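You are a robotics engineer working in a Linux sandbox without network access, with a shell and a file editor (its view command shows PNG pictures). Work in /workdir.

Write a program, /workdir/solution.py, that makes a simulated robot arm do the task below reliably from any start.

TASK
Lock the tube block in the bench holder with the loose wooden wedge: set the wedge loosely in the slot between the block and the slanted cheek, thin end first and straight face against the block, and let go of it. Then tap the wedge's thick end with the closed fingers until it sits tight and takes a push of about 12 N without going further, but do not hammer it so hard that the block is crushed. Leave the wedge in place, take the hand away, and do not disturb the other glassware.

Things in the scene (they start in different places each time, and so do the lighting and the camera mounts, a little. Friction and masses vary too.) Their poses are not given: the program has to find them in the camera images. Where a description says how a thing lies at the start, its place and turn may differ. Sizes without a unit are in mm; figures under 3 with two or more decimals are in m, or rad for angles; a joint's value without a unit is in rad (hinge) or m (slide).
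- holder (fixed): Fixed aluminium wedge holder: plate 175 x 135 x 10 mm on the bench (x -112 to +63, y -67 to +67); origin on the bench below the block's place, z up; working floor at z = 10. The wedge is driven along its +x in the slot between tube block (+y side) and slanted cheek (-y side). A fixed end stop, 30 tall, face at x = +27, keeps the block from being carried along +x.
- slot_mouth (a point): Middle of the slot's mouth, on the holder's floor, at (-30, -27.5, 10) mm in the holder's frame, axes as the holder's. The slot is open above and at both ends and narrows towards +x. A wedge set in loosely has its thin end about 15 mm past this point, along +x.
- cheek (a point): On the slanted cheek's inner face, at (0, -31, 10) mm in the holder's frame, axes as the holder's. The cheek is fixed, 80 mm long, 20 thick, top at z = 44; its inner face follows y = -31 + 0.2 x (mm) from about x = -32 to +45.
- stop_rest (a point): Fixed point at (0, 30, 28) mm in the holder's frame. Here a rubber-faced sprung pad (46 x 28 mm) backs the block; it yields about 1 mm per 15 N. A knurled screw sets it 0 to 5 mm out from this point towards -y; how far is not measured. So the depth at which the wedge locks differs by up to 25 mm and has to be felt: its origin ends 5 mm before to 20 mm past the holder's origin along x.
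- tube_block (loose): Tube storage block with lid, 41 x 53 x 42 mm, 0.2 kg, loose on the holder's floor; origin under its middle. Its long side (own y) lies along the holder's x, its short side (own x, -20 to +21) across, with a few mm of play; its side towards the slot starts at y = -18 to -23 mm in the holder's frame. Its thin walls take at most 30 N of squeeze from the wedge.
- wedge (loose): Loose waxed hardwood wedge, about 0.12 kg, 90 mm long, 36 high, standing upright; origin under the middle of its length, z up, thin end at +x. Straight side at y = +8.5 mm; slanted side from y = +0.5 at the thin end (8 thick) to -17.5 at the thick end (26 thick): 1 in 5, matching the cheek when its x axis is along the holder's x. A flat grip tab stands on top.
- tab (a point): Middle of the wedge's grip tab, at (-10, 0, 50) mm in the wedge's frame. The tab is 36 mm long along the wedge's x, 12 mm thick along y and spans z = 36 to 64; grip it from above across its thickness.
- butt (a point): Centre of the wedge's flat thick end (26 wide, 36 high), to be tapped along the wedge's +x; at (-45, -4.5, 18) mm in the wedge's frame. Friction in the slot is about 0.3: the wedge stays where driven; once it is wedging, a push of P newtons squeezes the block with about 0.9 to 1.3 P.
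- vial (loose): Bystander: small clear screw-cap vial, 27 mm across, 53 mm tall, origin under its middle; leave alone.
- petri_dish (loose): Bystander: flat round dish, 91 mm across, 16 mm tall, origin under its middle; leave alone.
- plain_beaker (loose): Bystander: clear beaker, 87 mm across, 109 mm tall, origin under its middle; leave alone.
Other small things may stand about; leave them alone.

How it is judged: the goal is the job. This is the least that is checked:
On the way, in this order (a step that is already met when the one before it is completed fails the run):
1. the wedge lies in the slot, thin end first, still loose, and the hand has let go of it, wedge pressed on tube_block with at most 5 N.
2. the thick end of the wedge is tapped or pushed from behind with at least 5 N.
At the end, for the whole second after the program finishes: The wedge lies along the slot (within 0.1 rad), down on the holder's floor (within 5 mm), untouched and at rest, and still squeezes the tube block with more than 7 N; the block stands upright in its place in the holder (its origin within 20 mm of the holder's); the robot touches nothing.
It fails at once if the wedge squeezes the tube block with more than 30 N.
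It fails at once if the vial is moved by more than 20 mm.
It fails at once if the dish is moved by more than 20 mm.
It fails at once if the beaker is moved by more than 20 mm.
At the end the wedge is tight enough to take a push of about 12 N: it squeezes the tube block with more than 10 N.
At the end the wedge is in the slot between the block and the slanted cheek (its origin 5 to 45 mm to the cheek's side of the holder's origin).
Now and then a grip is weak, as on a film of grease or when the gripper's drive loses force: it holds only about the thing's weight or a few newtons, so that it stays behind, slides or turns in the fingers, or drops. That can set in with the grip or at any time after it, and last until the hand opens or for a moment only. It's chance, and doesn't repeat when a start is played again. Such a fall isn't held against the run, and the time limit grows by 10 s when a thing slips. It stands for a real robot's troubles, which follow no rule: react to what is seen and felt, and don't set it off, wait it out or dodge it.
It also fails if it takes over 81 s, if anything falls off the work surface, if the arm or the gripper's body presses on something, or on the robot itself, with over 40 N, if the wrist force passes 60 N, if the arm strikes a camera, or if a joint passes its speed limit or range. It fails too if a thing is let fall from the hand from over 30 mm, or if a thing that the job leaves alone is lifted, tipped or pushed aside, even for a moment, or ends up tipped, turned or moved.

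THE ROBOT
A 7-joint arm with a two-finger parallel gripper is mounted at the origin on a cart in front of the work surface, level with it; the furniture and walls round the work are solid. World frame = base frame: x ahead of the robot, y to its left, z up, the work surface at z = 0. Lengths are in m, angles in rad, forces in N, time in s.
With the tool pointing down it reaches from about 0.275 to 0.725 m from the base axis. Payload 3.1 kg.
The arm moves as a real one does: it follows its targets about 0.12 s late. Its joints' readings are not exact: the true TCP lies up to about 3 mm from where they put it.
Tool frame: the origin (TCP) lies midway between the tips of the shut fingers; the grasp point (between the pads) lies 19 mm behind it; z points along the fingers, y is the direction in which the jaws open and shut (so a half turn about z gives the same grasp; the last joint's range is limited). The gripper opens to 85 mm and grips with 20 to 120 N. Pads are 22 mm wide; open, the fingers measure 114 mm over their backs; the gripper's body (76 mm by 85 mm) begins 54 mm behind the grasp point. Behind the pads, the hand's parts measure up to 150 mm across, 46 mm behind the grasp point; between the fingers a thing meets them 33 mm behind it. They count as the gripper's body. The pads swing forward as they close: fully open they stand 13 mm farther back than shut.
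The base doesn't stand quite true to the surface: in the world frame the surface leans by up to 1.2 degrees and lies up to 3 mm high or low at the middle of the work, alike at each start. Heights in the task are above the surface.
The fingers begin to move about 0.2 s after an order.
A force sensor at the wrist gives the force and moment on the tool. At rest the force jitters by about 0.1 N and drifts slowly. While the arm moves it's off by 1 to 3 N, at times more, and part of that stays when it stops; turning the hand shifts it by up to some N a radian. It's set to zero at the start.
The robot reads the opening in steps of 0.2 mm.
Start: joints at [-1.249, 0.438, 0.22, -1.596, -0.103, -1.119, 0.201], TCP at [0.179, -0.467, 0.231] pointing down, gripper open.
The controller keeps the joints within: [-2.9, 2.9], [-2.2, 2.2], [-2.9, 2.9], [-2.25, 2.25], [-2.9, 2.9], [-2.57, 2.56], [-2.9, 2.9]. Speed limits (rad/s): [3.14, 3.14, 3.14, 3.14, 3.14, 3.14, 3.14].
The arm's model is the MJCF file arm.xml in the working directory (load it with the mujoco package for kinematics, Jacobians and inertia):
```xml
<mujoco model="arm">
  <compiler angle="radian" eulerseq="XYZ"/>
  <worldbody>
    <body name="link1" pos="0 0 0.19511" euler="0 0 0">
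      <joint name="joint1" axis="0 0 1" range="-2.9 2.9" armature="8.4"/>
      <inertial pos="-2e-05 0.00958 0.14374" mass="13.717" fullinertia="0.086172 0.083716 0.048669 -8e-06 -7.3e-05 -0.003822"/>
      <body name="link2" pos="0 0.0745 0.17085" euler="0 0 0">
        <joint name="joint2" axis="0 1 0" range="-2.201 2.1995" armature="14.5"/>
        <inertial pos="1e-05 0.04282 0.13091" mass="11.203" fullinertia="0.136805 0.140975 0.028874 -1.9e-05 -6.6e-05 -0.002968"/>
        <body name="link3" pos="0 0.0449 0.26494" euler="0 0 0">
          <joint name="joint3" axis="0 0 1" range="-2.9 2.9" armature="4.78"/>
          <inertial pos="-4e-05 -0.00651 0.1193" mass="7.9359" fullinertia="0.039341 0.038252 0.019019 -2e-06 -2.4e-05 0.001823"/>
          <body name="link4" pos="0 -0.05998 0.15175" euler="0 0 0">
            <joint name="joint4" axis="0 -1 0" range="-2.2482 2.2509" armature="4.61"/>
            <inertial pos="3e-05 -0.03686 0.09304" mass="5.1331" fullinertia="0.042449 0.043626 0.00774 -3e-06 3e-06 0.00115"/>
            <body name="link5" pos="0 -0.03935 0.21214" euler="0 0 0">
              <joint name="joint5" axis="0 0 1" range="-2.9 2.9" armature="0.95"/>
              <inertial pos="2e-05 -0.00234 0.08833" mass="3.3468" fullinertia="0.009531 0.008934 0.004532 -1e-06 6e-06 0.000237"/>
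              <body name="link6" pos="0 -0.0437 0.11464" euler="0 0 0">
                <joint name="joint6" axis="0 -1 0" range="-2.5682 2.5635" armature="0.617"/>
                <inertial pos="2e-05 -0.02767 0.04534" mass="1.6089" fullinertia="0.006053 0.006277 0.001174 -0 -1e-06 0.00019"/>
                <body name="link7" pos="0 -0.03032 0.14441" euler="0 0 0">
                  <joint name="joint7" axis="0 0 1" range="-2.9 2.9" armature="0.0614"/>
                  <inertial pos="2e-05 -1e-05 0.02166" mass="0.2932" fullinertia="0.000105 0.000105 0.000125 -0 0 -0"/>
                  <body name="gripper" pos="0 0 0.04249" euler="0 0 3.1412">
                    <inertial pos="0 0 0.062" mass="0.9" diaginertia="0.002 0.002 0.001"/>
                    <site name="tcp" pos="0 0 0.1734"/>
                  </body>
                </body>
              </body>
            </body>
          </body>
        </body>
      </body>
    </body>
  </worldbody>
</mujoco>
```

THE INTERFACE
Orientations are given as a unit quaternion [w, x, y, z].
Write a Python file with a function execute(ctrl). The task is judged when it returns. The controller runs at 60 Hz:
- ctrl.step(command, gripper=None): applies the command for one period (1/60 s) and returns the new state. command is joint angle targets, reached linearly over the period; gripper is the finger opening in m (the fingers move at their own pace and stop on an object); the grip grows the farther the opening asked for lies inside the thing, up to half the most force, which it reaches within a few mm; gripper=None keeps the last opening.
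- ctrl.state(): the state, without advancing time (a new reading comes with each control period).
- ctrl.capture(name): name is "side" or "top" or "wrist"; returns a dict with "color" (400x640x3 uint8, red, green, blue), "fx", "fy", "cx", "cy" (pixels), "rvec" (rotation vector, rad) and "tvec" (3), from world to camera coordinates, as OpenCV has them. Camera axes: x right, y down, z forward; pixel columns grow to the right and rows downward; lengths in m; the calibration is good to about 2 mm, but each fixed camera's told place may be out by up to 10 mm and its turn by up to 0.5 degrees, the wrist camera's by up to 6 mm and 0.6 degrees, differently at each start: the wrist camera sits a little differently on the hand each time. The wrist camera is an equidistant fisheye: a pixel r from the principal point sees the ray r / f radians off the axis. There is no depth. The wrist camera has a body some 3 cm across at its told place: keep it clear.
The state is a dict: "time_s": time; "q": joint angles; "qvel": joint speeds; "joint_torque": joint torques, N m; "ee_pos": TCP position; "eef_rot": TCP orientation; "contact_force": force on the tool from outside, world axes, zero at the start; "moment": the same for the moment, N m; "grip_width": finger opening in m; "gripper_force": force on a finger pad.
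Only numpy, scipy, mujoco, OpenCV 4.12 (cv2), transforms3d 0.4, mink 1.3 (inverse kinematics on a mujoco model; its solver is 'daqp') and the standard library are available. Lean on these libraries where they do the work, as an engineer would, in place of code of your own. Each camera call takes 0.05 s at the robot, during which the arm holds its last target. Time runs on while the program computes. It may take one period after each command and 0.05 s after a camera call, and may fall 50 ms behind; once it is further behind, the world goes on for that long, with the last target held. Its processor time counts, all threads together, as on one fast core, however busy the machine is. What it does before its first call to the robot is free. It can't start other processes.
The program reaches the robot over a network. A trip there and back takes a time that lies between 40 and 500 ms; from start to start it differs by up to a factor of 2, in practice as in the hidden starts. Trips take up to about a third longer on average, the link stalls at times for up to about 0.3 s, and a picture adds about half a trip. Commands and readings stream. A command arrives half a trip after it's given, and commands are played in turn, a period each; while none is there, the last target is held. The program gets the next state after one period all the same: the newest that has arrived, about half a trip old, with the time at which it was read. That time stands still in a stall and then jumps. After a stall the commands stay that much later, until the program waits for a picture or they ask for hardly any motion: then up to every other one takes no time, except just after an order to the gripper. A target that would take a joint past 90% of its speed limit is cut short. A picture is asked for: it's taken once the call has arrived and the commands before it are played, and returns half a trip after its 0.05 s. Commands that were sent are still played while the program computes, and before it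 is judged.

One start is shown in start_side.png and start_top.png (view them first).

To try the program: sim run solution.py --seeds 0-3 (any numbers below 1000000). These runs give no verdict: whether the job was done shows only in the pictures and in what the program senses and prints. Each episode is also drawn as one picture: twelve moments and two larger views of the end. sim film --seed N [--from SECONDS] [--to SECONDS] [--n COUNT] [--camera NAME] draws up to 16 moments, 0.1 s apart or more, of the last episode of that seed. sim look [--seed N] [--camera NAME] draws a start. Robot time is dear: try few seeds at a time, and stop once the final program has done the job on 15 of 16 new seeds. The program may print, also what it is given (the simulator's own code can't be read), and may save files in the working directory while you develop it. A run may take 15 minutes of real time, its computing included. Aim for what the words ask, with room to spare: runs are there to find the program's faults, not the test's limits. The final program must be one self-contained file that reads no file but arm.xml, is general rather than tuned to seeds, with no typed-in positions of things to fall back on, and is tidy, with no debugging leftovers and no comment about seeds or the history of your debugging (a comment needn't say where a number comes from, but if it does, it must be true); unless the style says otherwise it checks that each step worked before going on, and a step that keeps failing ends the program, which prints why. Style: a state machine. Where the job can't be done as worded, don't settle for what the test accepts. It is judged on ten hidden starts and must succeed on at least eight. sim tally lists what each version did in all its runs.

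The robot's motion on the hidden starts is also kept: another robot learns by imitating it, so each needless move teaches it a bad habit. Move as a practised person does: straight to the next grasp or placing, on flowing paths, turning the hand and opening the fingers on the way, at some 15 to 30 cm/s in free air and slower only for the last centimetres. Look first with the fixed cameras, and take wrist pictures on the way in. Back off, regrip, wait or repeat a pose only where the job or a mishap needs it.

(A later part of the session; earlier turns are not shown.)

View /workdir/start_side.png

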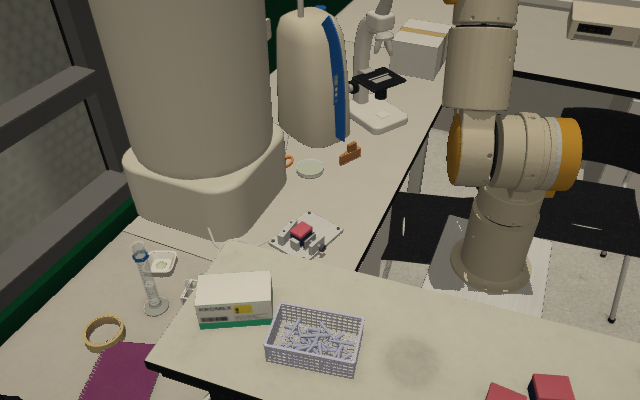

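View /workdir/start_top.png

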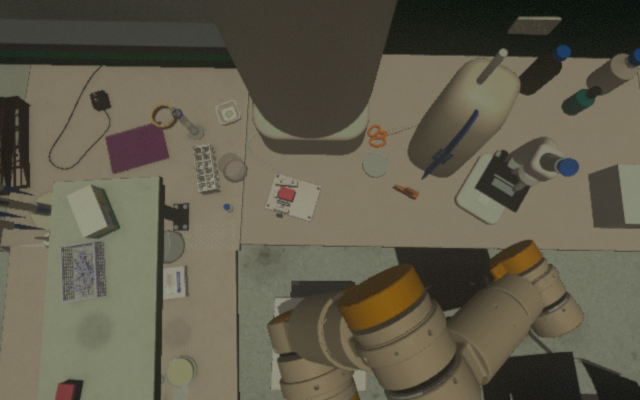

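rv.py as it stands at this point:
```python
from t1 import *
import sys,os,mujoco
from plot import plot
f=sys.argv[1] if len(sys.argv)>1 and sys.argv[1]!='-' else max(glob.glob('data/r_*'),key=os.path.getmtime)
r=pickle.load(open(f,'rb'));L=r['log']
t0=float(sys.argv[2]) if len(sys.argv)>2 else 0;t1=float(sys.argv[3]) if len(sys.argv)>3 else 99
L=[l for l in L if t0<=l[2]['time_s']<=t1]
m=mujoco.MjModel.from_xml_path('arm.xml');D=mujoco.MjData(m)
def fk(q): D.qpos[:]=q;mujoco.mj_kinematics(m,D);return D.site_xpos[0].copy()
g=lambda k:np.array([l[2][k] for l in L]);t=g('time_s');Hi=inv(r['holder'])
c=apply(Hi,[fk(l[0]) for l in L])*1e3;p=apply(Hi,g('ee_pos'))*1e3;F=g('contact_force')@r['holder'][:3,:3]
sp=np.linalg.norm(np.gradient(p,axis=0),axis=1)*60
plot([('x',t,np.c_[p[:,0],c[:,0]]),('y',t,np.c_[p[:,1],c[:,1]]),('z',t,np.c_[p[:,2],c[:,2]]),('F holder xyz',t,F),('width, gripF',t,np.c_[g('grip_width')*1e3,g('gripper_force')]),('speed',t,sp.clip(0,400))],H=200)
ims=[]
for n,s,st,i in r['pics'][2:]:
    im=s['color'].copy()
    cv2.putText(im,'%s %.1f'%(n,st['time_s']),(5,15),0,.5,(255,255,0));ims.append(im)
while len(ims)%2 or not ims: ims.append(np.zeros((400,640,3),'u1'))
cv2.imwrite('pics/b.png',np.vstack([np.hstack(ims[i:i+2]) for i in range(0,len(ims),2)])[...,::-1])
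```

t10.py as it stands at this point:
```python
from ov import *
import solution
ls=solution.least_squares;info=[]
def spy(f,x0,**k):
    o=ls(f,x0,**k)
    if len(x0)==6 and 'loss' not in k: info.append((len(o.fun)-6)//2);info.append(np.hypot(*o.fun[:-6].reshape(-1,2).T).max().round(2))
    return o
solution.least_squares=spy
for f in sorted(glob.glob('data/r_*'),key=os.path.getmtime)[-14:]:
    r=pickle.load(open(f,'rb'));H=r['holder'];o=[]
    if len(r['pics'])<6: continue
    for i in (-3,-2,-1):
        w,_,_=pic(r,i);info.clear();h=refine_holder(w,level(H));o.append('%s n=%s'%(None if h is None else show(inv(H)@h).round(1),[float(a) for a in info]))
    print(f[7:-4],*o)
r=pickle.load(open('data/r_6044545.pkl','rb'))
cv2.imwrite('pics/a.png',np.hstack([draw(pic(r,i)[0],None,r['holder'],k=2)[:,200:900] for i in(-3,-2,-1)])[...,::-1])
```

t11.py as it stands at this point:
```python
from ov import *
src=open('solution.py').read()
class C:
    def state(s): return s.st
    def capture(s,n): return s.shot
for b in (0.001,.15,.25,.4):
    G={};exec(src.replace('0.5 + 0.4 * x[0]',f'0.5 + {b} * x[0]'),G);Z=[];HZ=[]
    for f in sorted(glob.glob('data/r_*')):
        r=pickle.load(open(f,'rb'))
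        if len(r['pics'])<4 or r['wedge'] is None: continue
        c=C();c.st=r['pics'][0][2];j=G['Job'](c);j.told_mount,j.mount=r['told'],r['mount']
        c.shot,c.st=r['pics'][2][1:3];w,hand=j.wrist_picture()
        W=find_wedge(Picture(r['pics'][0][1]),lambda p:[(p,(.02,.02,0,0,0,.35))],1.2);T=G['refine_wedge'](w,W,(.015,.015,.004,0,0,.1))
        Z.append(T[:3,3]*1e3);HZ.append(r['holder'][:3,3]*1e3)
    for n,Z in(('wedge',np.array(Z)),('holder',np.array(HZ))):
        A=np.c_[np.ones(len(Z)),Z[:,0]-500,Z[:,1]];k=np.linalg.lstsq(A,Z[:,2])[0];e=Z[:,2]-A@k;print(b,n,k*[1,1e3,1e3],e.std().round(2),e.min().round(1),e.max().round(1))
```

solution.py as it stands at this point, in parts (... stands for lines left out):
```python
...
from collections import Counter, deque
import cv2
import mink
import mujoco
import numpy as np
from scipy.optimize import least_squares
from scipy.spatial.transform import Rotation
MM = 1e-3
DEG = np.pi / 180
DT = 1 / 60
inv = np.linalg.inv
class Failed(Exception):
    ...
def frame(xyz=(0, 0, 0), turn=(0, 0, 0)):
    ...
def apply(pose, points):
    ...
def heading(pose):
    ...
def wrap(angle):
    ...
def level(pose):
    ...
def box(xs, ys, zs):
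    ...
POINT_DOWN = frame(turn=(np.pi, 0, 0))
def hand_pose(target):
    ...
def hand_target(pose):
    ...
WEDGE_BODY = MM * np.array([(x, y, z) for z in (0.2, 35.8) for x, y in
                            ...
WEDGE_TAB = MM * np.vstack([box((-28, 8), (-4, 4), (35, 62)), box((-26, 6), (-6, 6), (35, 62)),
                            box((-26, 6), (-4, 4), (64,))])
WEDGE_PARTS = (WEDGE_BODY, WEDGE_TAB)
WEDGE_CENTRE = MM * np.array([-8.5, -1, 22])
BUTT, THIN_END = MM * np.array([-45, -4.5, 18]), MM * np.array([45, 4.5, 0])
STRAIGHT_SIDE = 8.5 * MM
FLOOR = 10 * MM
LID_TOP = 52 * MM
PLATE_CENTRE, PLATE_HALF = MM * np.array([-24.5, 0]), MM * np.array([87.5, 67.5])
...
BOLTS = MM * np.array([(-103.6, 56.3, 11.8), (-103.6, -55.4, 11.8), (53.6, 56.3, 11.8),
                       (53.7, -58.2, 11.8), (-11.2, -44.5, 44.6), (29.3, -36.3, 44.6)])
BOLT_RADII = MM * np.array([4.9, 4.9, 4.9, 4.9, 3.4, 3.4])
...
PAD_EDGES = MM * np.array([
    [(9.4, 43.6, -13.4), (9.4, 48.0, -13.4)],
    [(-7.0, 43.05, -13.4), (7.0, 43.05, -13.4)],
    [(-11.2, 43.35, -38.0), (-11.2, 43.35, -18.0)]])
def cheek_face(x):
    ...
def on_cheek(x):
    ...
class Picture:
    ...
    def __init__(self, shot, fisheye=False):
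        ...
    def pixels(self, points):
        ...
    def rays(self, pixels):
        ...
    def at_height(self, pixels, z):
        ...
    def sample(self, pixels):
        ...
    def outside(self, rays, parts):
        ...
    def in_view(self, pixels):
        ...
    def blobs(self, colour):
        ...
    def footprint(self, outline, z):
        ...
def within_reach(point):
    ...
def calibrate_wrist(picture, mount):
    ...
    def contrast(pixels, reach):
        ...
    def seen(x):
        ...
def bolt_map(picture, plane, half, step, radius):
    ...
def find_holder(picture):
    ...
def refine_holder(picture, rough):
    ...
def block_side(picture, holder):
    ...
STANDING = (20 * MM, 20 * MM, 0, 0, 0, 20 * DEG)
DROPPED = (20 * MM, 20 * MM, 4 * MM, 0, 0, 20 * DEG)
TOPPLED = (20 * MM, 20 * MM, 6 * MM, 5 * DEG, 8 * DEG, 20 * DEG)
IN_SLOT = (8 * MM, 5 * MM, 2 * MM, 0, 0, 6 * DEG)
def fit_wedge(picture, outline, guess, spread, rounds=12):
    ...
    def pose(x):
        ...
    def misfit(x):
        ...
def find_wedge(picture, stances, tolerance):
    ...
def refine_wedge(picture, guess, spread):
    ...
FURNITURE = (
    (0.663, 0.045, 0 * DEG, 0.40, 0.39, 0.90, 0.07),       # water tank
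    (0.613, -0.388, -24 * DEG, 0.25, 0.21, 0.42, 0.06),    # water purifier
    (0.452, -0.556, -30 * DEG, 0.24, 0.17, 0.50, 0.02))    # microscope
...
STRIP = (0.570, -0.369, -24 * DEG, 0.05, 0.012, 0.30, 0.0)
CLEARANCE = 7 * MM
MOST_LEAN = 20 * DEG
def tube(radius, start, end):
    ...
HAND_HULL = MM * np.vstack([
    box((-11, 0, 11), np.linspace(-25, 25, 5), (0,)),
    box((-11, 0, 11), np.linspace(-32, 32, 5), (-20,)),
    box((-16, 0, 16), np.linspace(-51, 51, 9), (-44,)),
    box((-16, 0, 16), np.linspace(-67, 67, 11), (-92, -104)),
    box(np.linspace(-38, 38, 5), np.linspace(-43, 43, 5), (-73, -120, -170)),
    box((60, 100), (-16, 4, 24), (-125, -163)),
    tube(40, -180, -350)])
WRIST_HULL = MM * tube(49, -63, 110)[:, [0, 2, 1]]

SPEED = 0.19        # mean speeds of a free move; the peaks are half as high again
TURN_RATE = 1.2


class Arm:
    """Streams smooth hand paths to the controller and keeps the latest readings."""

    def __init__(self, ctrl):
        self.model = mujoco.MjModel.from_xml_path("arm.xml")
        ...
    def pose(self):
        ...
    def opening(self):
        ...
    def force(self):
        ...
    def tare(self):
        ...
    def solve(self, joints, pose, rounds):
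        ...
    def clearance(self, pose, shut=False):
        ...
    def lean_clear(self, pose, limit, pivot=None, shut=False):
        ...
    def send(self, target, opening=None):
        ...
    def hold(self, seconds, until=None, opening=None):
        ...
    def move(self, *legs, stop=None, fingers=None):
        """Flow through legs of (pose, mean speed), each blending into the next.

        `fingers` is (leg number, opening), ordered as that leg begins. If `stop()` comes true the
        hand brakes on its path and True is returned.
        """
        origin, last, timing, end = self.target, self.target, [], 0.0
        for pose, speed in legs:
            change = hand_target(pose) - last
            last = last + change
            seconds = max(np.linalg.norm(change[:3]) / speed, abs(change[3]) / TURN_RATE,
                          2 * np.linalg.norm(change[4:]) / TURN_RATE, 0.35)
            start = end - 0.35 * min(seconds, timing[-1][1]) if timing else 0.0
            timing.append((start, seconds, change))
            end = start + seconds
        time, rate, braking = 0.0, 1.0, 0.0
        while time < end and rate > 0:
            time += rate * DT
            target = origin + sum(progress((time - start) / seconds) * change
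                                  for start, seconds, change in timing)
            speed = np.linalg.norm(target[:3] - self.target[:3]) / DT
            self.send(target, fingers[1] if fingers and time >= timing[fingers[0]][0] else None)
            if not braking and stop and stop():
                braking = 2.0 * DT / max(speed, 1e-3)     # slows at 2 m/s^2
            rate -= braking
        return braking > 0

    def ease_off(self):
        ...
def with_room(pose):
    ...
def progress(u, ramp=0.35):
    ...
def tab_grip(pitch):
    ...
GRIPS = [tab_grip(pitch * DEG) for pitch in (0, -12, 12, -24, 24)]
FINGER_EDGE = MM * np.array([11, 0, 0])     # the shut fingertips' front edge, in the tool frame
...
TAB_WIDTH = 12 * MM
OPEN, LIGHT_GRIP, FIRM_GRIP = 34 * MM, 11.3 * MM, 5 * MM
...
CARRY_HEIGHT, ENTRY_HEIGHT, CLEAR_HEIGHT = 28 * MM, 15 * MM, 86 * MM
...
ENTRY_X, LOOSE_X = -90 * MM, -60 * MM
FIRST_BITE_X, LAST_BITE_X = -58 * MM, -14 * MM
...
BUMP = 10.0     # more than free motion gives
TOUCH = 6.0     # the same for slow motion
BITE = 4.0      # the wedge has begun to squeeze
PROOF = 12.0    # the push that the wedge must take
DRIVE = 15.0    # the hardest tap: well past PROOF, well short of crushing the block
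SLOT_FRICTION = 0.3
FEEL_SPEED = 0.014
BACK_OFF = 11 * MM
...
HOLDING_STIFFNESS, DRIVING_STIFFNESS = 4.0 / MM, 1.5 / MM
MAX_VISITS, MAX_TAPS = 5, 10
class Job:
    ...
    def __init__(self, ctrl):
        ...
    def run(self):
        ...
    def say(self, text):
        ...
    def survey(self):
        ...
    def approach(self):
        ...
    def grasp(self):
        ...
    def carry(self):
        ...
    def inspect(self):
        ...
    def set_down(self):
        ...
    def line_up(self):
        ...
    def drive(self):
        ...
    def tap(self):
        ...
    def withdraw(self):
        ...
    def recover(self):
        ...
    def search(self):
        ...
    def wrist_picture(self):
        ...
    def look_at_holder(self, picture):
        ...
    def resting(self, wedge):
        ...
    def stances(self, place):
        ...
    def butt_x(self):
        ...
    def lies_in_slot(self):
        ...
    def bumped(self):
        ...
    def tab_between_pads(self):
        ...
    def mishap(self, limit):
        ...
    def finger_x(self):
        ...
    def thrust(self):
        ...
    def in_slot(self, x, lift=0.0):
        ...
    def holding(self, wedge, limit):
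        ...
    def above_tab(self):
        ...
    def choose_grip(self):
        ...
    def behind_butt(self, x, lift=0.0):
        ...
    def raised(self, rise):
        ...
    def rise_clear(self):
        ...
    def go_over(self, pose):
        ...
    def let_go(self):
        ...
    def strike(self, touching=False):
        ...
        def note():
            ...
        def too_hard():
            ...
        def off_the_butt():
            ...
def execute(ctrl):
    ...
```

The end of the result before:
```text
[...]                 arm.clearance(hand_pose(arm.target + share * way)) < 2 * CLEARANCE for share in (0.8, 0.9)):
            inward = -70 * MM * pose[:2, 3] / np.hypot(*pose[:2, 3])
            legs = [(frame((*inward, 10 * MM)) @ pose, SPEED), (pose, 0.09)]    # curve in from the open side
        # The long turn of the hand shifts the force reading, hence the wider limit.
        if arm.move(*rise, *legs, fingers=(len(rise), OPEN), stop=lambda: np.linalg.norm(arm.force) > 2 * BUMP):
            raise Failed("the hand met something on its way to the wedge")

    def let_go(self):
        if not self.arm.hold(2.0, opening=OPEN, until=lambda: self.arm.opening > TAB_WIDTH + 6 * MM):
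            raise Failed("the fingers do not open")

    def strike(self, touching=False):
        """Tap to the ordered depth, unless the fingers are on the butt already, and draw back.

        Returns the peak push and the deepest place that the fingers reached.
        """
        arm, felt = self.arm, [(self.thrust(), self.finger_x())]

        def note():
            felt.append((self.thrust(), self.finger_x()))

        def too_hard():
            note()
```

```bash
cd /workdir && sed -n 995,1020p solution.py; export OMP_NUM_THREADS=1; time sim run solution.py --seeds 2,3
```

```text

        def note():
            felt.append((self.thrust(), self.finger_x()))

        def too_hard():
            note()
            return felt[-1][0] > DRIVE + 2

        def off_the_butt():
            note()
            return felt[-1][0] < 2.5 and felt[-1][1] < np.max(felt, axis=0)[1] - 1 * MM

        if not touching and not arm.move((self.behind_butt(self.stroke), 0.025), stop=too_hard):
            arm.hold(0.1, until=too_hard)
        arm.move((self.behind_butt(self.stroke - BACK_OFF), 0.025), stop=note)
        arm.hold(1.0, until=off_the_butt)
        return np.max(felt, axis=0)


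def execute(ctrl):
    try:
        Job(ctrl).run()
    except Failed as why:
        print(f"Stopped: {why}")
seed 2: ran (17.13 s, 0.06 s of it while the program computed)
  peaks (forces smoothed over 0.04 s; joint_speed as a share of its limit): {'wrist_N': 15.19, 'joint_speed': 0.35}
  printed:
      0.0 s  survey
      0.2 s  approach
      2.5 s  grasp
      3.6 s  carry
      5.1 s  inspect
      5.3 s  set_down
      6.6 s  line_up
      7.6 s  drive
     11.5 s  the wedge bit with 7.2 N
     11.5 s  tap
     12.7 s  tapped with 10.2 N; the wedge went 2.1 mm further
     12.7 s  tap
     13.8 s  tapped with 14.6 N; the wedge went 2.2 mm further
     13.8 s  tap
     14.8 s  tapped with 12.4 N; the wedge went 0.0 mm further
     14.8 s  withdraw
     15.8 s  locked, with the wedge's origin +13 mm along the slot
seed 3: ran (18.83 s, 0.07 s of it while the program computed)
  peaks (forces smoothed over 0.04 s; joint_speed as a share of its limit): {'wrist_N': 16.53, 'joint_speed': 0.42}
  printed:
      0.0 s  survey
      0.3 s  approach
      2.7 s  grasp
      4.0 s  carry
      5.0 s  inspect
      5.3 s  set_down
      6.7 s  line_up
      7.7 s  drive
     11.8 s  the wedge bit with 8.5 N
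     11.8 s  tap
     13.0 s  tapped with 11.6 N; the wedge went 2.1 mm further
     13.0 s  tap
     14.2 s  tapped with 12.7 N; the wedge went 0.9 mm further
     14.2 s  tap
     15.3 s  tapped with 14.9 N; the wedge went 1.3 mm further
     15.3 s  tap
     16.4 s  tapped with 14.2 N; the wedge went 0.0 mm further
     16.4 s  withdraw
     17.5 s  locked, with the wedge's origin +13 mm along the slot
seed 2 drawn, picture: /workdir/pics/film_42_2.png
seed 3 drawn, picture: /workdir/pics/film_42_3.png
2 run

real	0m34.824s
user	0m0.045s
sys	0m0.008s
```

View /workdir/pics/film_42_2.png

```bash
cd /workdir && cat inject.py; cat mkdev.py; cat dry.py
```

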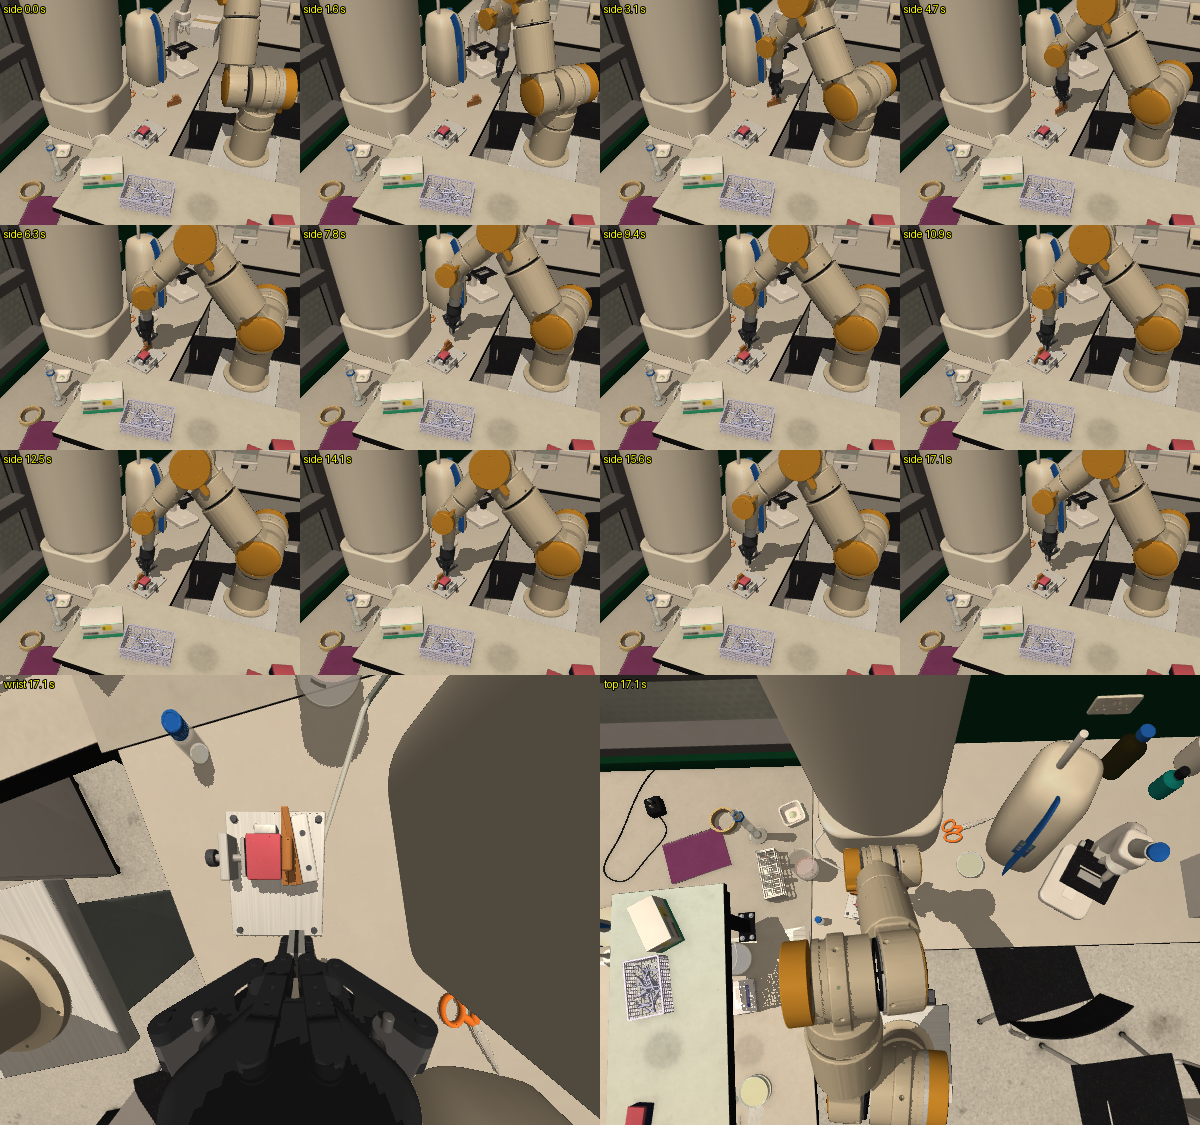

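```text

_carry=Job.carry
def carry(self):
    if not getattr(self,'inj',0):
        self.inj=1;P=self.arm.ctrl;step=P.step;n=[0];when=int(np.random.default_rng().integers(WHEN))
        dist=np.linalg.norm((self.in_slot(ENTRY_X)-self.wedge)[:3,3]);when=int(np.random.default_rng().uniform(.1,1)*60*(dist/SPEED+.2))
        print('inject at step',when,'dist',round(dist,3))
        def s2(q,g=None):
            n[0]+=1
            if n[0]==when: g=.0135
            if n[0]==when+9: g=.005
            return step(q,g)
        P.step=s2
    return _carry(self)
Job.carry=carry;WHEN=2
Job.drive=lambda self:None
import sys
s=open('solution.py').read()
s+='''

_execute=execute
def execute(ctrl):
    import pickle,traceback,os
    rec=dict(log=[],pics=[])
    class P:
        def step(self,q,g=None):
            st=ctrl.step(q,g);rec['log'].append((np.array(q),g,st));return st
        def state(self): return ctrl.state()
        def capture(self,n):
            c=ctrl.capture(n);rec['pics'].append((n,c,ctrl.state(),len(rec['log'])));return c
    job=None
    try:
        job=Job(P());job.run()
    except Failed as why: print('Stopped:',why)
    except Exception: print(traceback.format_exc())
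    finally:
        rec.update(holder=job.holder,mount=job.mount,told=job.told_mount,wedge=job.wedge)
        name='data/r_%d.pkl'%(int(abs(rec['pics'][0][1]['tvec']).sum()*1e7)%100000*100+os.getpid()%100)
        pickle.dump(rec,open(name,'wb'));print(name)
'''
if len(sys.argv)>1: s+=open(sys.argv[1]).read()
open('dev.py','w').write(s)
from t1 import *
import solution as S,sys,mujoco,io,contextlib
st0=pickle.load(open('data/p0_2_988.pkl','rb'))['state']
m=mujoco.MjModel.from_xml_path('arm.xml');D=mujoco.MjData(m)
def gap(q,boxes):
    D.qpos[:]=q;mujoco.mj_kinematics(m,D)
    T=np.eye(4);T[:3,:3]=D.site_xmat[0].reshape(3,3);T[:3,3]=D.site_xpos[0];W=np.eye(4);W[:3,:3]=D.xmat[6].reshape(3,3);W[:3,3]=D.xpos[6]
    pts=np.vstack([apply(T,HAND_HULL),apply(W,WRIST_HULL)]);g=[]
    for x,y,yaw,depth,width,height,radius in boxes:
        b=np.abs(apply(inv(frame((x,y,0),(0,0,yaw))),pts)-(depth/2,0,0))-(depth/2,width/2,height)+radius
        g.append((np.linalg.norm(np.maximum(b,0),axis=1)+np.minimum(b.max(1),0)-radius).min())
    return min(g),T
class C:
    def __init__(s,H): s.st=dict(st0);s.H=H;s.q=[];s.names=[];s.name='';s.x=-1
    def state(s): return s.st
    def step(s,q,g=None):
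        D.qpos[:]=q;mujoco.mj_kinematics(m,D);st=dict(s.st);s.q.append(q.copy());s.names.append(s.name)
        st.update(q=q.copy(),ee_pos=D.site_xpos[0].copy(),eef_rot=Rotation.from_matrix(D.site_xmat[0].reshape(3,3)).as_quat(scalar_first=True),time_s=st['time_s']+DT)
        if g is not None: st['grip_width']=max(g,.011) if g>0 else 0;st['gripper_force']=58*(0<g<.012)
        p=apply(inv(s.H),st['ee_pos']);f=max(0,(p[0]+.040)*1700) if p[2]<.04 and s.name in('drive','tap') else 0
        st['contact_force']=-f*s.H[:3,0];s.st=st;return st
def run(H,W,err):
    c=C(H);j=Job(c)
    def survey(): j.holder=frame(err)@H;j.wedge=frame(err)@W;return j.approach
    j.survey=survey
    def wp(): j.arm.tare();return None,j.arm.pose
    j.wrist_picture=wp
    def look(p): j.holder=H;j.holder_seen_close=True;j.slot_side=-.0205
    j.look_at_holder=look
    S.refine_wedge=lambda p,g,sp:(W if not j.touched else g)
    seq=[]
    def say(t):
        if ' ' not in t: c.name=t;seq.append(t)
    j.say=say;out='ok'
    try: j.run()
    except Failed as e: out=str(e)
    except Exception as e: out=repr(e)
    if not c.q: return out,seq,1,'',1,0,0,j
    G=np.array([gap(q,FURNITURE)[0] for q in c.q[::3]]);Gs=min(gap(q,[STRIP])[0] for q in c.q[::3]);Q=np.array(c.q)
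    return out,seq,G.min(),c.names[3*G.argmin()],Gs,np.abs(np.diff(Q,axis=0)).max()*60,np.abs(Q[:,5]).min(),j
if __name__=='__main__':
    rng=np.random.default_rng(0);R_=pickle.load(open('data/poses.pkl','rb'));ns=0;n2=0
    for s,(H,W) in enumerate(R_):
        if len(sys.argv)>1 and str(s) not in sys.argv[1:]: continue
        H=frame((-.003,0,-.003))@H;W=frame((-.003,0,-.001))@W
        out,seq,g,where,gs,v,q6,j=run(H,W,np.r_[rng.normal(0,.007,2),0]);ns+=gs<0;n2+=seq.count('approach')>1
        if out!='ok' or g<.005 or v>2.2 or q6<.25 or len(sys.argv)>1: print(s,show(H)[[0,1,5]].round(),show(W)[[0,1,5]].round(),out,seq[-1],'gap %.1f in %s strip %.1f vmax %.2f q6 %.2f'%(g*1e3,where,gs*1e3,v,q6))
    print('through strip',ns,'second approach',n2)
```

```bash
cd /workdir && export OMP_NUM_THREADS=1; sed -i 's/def survey(): j.holder=frame(err)@H;j.wedge=frame(err)@W;return j.approach/def survey(): j.holder=frame(err)@H;j.wedge=j.wedge_from_top=frame(err)@W;return j.approach/; s/(W if not j.touched else g)/(W if c.name=="approach" else g)/' dry.py && time python dry.py
```

```bash
cd /workdir && export OMP_NUM_THREADS=1; python mkdev.py inject.py && sim run dev.py --seeds 8,6,1
```

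```text
14 [543. 129.  93.] [ 561. -347.   44.] ok withdraw gap 3.4 in line_up strip -5.9 vmax 1.09 q6 0.78
56 [554.  79.  91.] [ 463. -238.   77.] ok withdraw gap 4.4 in line_up strip 90.2 vmax 1.31 q6 0.66
63 [563. 162.  85.] [ 544. -229.   69.] ok withdraw gap 5.0 in drive strip 54.9 vmax 1.16 q6 0.73
69 [558.  49.  91.] [ 424. -305.   83.] ok withdraw gap 3.5 in line_up strip 86.3 vmax 1.43 q6 0.63
73 [557.  77.  97.] [ 489. -142.   47.] ok withdraw gap 4.8 in line_up strip 136.3 vmax 1.23 q6 0.31
78 [547. 134.  93.] [ 490. -277.   56.] ok withdraw gap 3.9 in line_up strip 47.6 vmax 1.23 q6 0.69
81 [568.  73.  88.] [ 513. -417.   84.] ok withdraw gap 3.3 in drive strip -5.3 vmax 1.54 q6 0.57
84 [539.  68.  94.] [ 391. -272.   64.] ok withdraw gap 4.5 in drive strip 128.8 vmax 1.35 q6 0.59
129 [456.  93.  94.] [ 509. -375.  101.] ok withdraw gap 52.1 in grasp strip 7.3 vmax 2.86 q6 0.54
137 [563.  75.  88.] [ 460. -188.   90.] ok withdraw gap 2.9 in drive strip 126.8 vmax 1.29 q6 0.64
through strip 15 second approach 0

real	1m47.819s
user	1m47.547s
sys	0m0.220s
```

```text
seed 8: ran (13.04 s, 0.08 s of it while the program computed)
  peaks (forces smoothed over 0.04 s; joint_speed as a share of its limit): {'wrist_N': 7.97, 'joint_speed': 0.43}
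  printed:
      0.0 s  survey
      0.3 s  approach
      2.7 s  grasp
      3.9 s  carry
    inject at step 28 dist 0.332
      4.8 s  the wedge has slipped out of the fingers
      5.0 s  recover
      5.0 s  approach
      5.9 s  grasp
      7.1 s  carry
      9.1 s  inspect
      9.3 s  set_down
     10.7 s  line_up
     11.7 s  <lambda>
    data/r_1561235.pkl
seed 6: ran (13.37 s, 0.07 s of it while the program computed)
  peaks (forces smoothed over 0.04 s; joint_speed as a share of its limit): {'wrist_N': 34.35, 'joint_speed': 0.46}
  printed:
      0.0 s  survey
      0.2 s  approach
      2.9 s  grasp
      4.0 s  carry
    inject at step 102 dist 0.312
      6.0 s  inspect
      6.2 s  the wedge does not sit straight in the fingers
      6.2 s  recover
      6.8 s  the wedge has met something
      7.1 s  approach
      7.9 s  grasp
      9.0 s  carry
      9.6 s  inspect
      9.8 s  set_down
     11.1 s  line_up
     12.0 s  <lambda>
    data/r_4973337.pkl
seed 1: ran (12.77 s, 0.07 s of it while the program computed)
  peaks (forces smoothed over 0.04 s; joint_speed as a share of its limit): {'wrist_N': 5.8, 'joint_speed': 0.47}
  printed:
      0.0 s  survey
      0.3 s  approach
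      2.6 s  grasp
      3.8 s  carry
    inject at step 97 dist 0.437
      5.8 s  the wedge has slipped out of the fingers
      5.9 s  recover
      5.9 s  approach
      6.8 s  grasp
      7.9 s  carry
      8.9 s  inspect
      9.1 s  set_down
     10.5 s  line_up
     11.4 s  <lambda>
    data/r_7146638.pkl
seed 1 drawn, picture: /workdir/pics/film_45_1.png
seed 6 drawn, picture: /workdir/pics/film_45_6.png
seed 8 drawn, picture: /workdir/pics/film_45_8.png
3 run
```

```bash
cd /workdir && export OMP_NUM_THREADS=1; python rv.py data/r_4973337.pkl 4 9.2; cat > t10.py <<'E'
from dry import *
import dry
R_=pickle.load(open('data/poses.pkl','rb'));H,W=R_[129]
H=frame((-.003,0,-.003))@H;W=frame((-.003,0,-.001))@W
rng=np.random.default_rng(0)
E=[np.r_[rng.normal(0,.007,2),0] for _ in range(130)]
o=dry.run(H,W,E[-1]);c=o[-1].ctrl;Q=np.array(c.q);V=np.abs(np.diff(Q,axis=0))*60
i=V.max(1).argmax();print(i,c.names[i],V[i].round(2));print(Q[max(i-40,0):i+40:8].round(2))
E
python t10.py
```

View /workdir/pics/a.png

View /workdir/pics/b.png

```text
163 grasp [0.07 0.25 0.   0.98 2.8  0.56 2.86]
[[-0.62  0.71  0.22 -1.58 -0.45 -0.76 -1.78]
 [-0.61  0.73  0.22 -1.57 -0.47 -0.76 -1.84]
 [-0.6   0.73  0.22 -1.56 -0.47 -0.76 -1.87]
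 [-0.6   0.73  0.22 -1.56 -0.47 -0.76 -1.87]
 [-0.59  0.74  0.22 -1.62 -0.56 -0.71 -1.78]
 [-0.57  0.76  0.22 -1.76 -0.87 -0.59 -1.45]
 [-0.57  0.79  0.22 -1.83 -1.1  -0.56 -1.22]
 [-0.58  0.81  0.22 -1.82 -1.14 -0.55 -1.19]
 [-0.59  0.83  0.22 -1.82 -1.17 -0.54 -1.18]
 [-0.59  0.83  0.22 -1.82 -1.17 -0.54 -1.18]]
```

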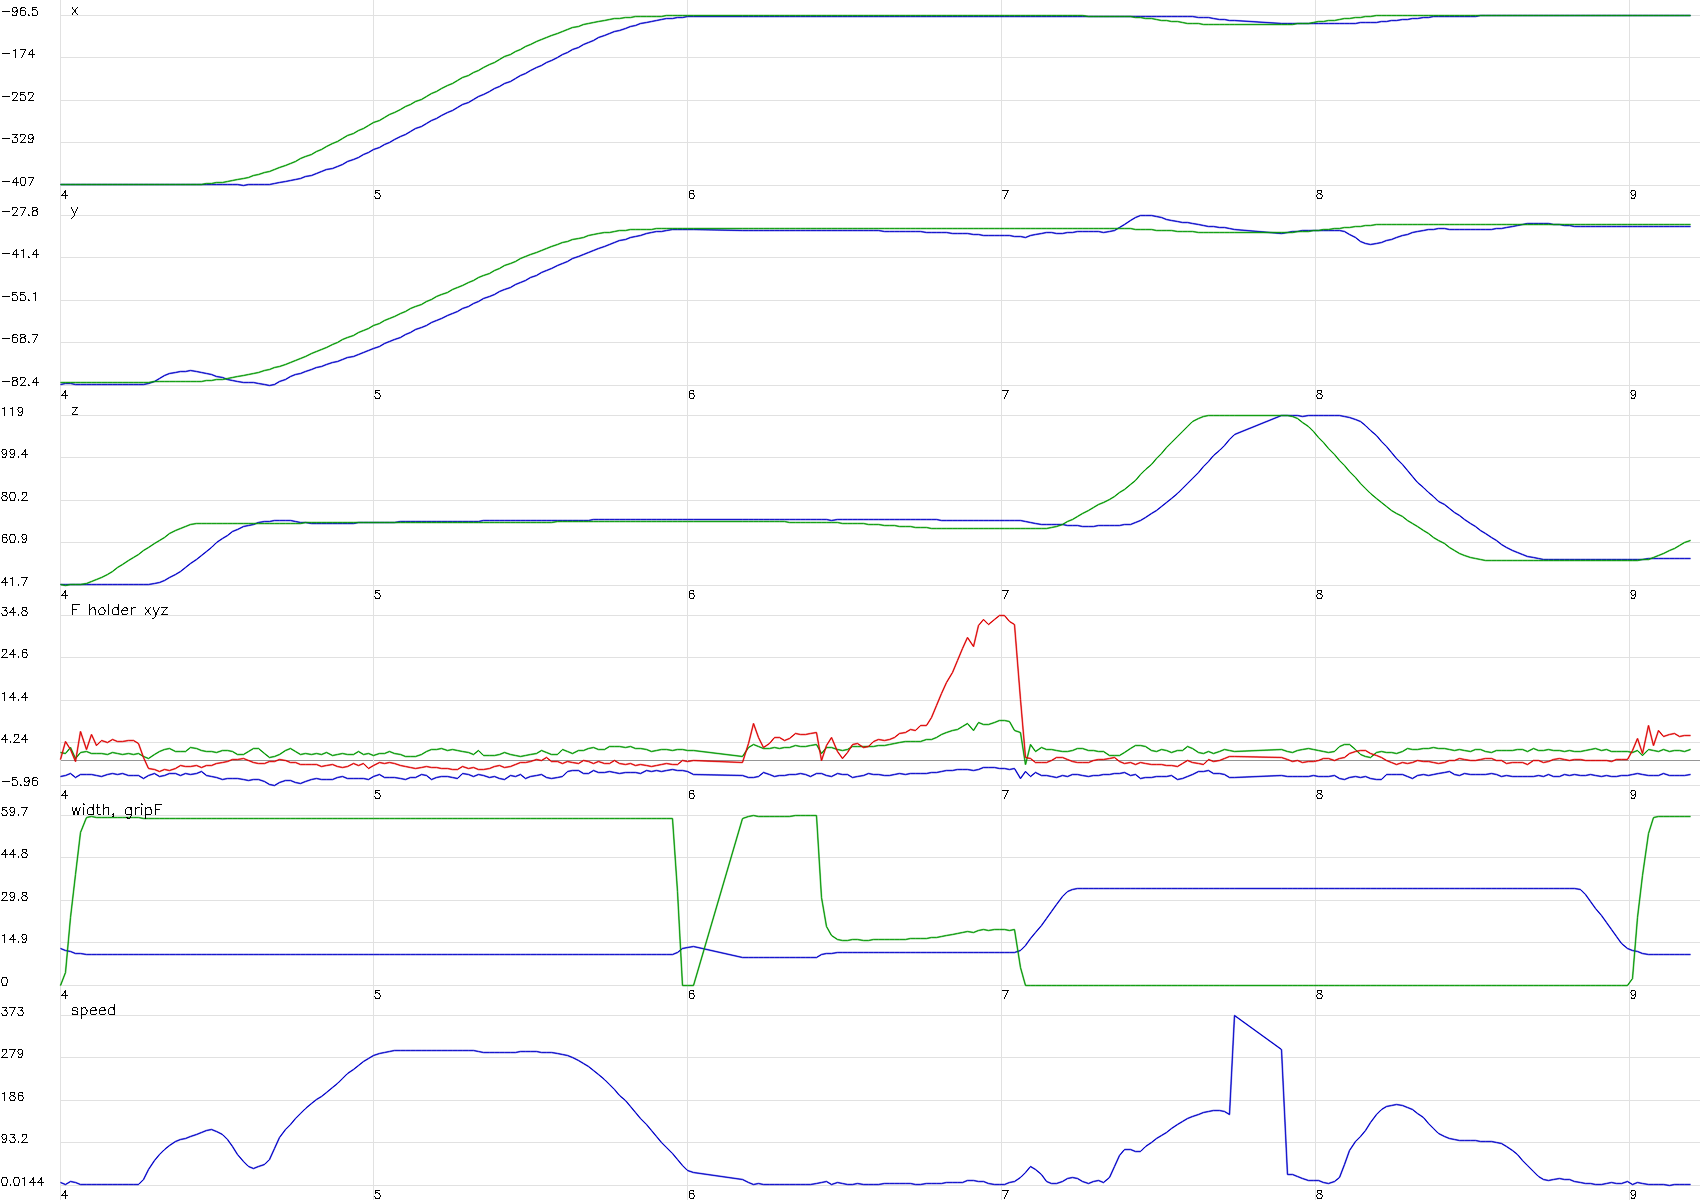

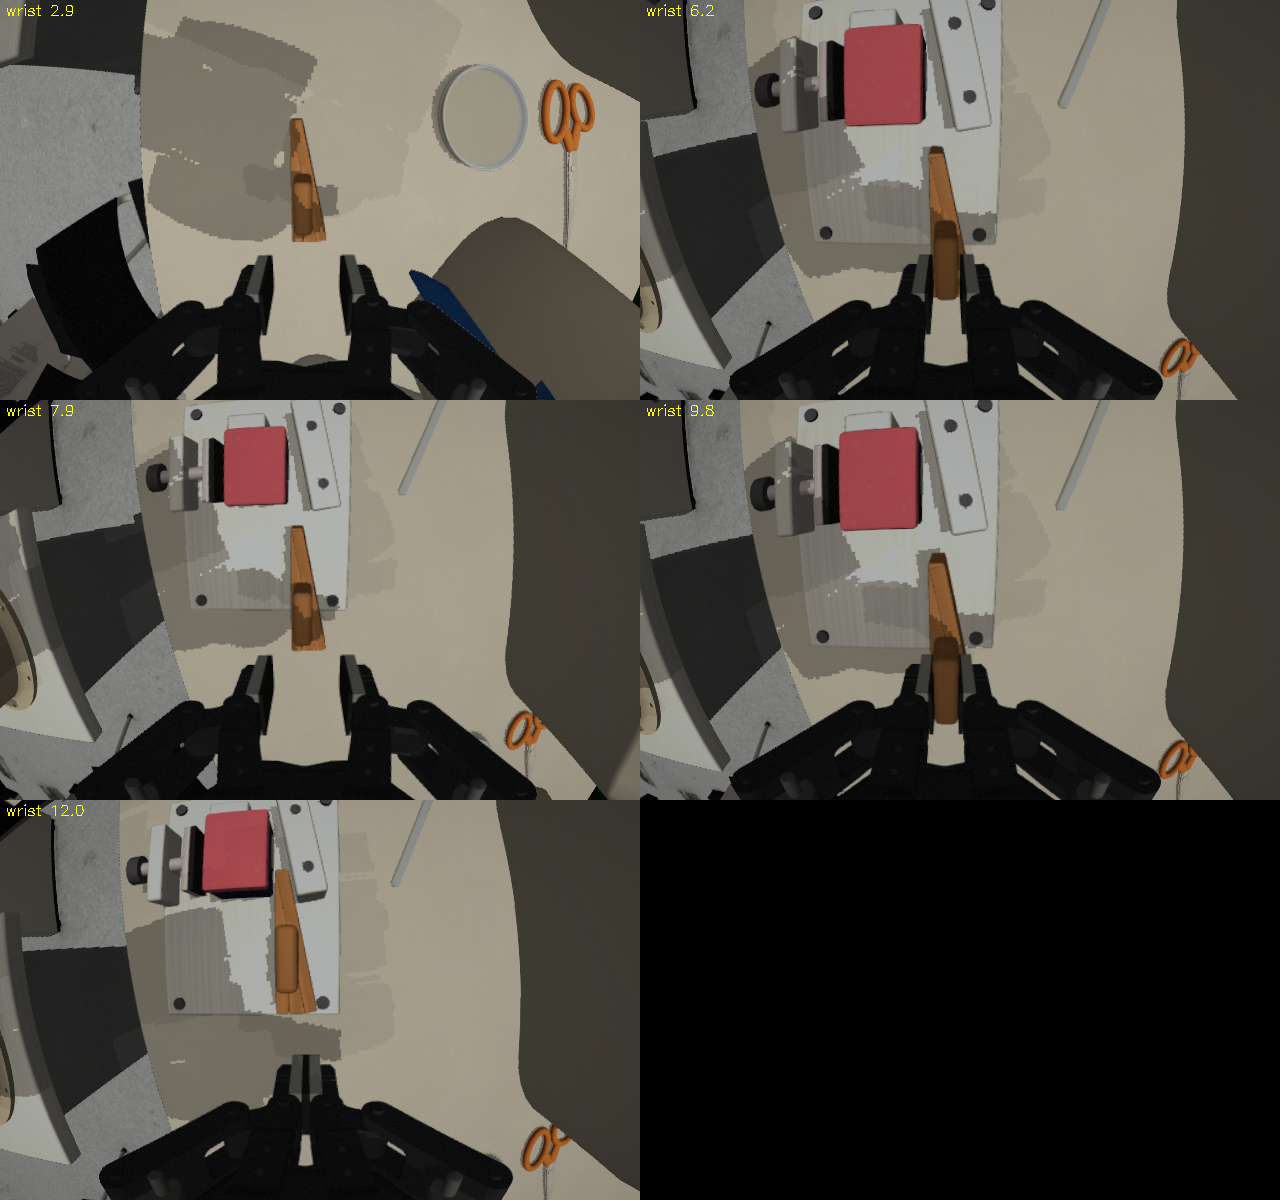

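```bash
cd /workdir && export OMP_NUM_THREADS=1; python - <<'E'
s=open('solution.py').read()
s=s.replace("TURN_RATE = 1.2\n","TURN_RATE, LEAN_RATE = 1.2, 0.4\n")
s=s.replace("2 * np.linalg.norm(change[4:]) / TURN_RATE, 0.35)","np.linalg.norm(change[4:]) / LEAN_RATE, 0.35)")
open('solution.py','w').write(s)
E
cat > t11.py <<'E'
from dry import *
R_=pickle.load(open('data/poses.pkl','rb'))
for s,(H,W) in enumerate(R_):
    H=frame((-.003,0,-.003))@H;W=frame((-.003,0,-.001))@W
    j=Job(C(H));j.holder=H;j.wedge=W;res=[]
    for lean in (6,9,12,15,20):
        ok=None
        for k,j.grip in enumerate(GRIPS):
            j.arm.keep_out=(*FURNITURE,STRIP)
            h=j.holding(W,lean*DEG);a=None if h is None else j.above_tab()
            j.arm.keep_out=FURNITURE
            if a is not None and j.holding(j.in_slot(LOOSE_X),7.5*DEG) is not None: ok=k;break
        res.append(ok)
        if ok is not None: break
    if len(res)>1: print(s,show(W)[[0,1,5]].round(),res)
E
python t11.py
```

```text
14 [ 561. -347.   44.] [None, None, None, None, None]
23 [ 575. -341.   61.] [None, None, None, None, None]
24 [ 554. -340.   66.] [None, None, None, None, None]
30 [ 527. -356.   80.] [None, None, 4]
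83 [ 531. -349.   75.] [None, None, None, 2]
96 [ 536. -404.   51.] [None, None, 1]
98 [ 553. -329.   41.] [None, None, None, None, 1]
107 [ 536. -335.   54.] [None, 3]
157 [ 550. -337.   43.] [None, None, None, None, 3]
```

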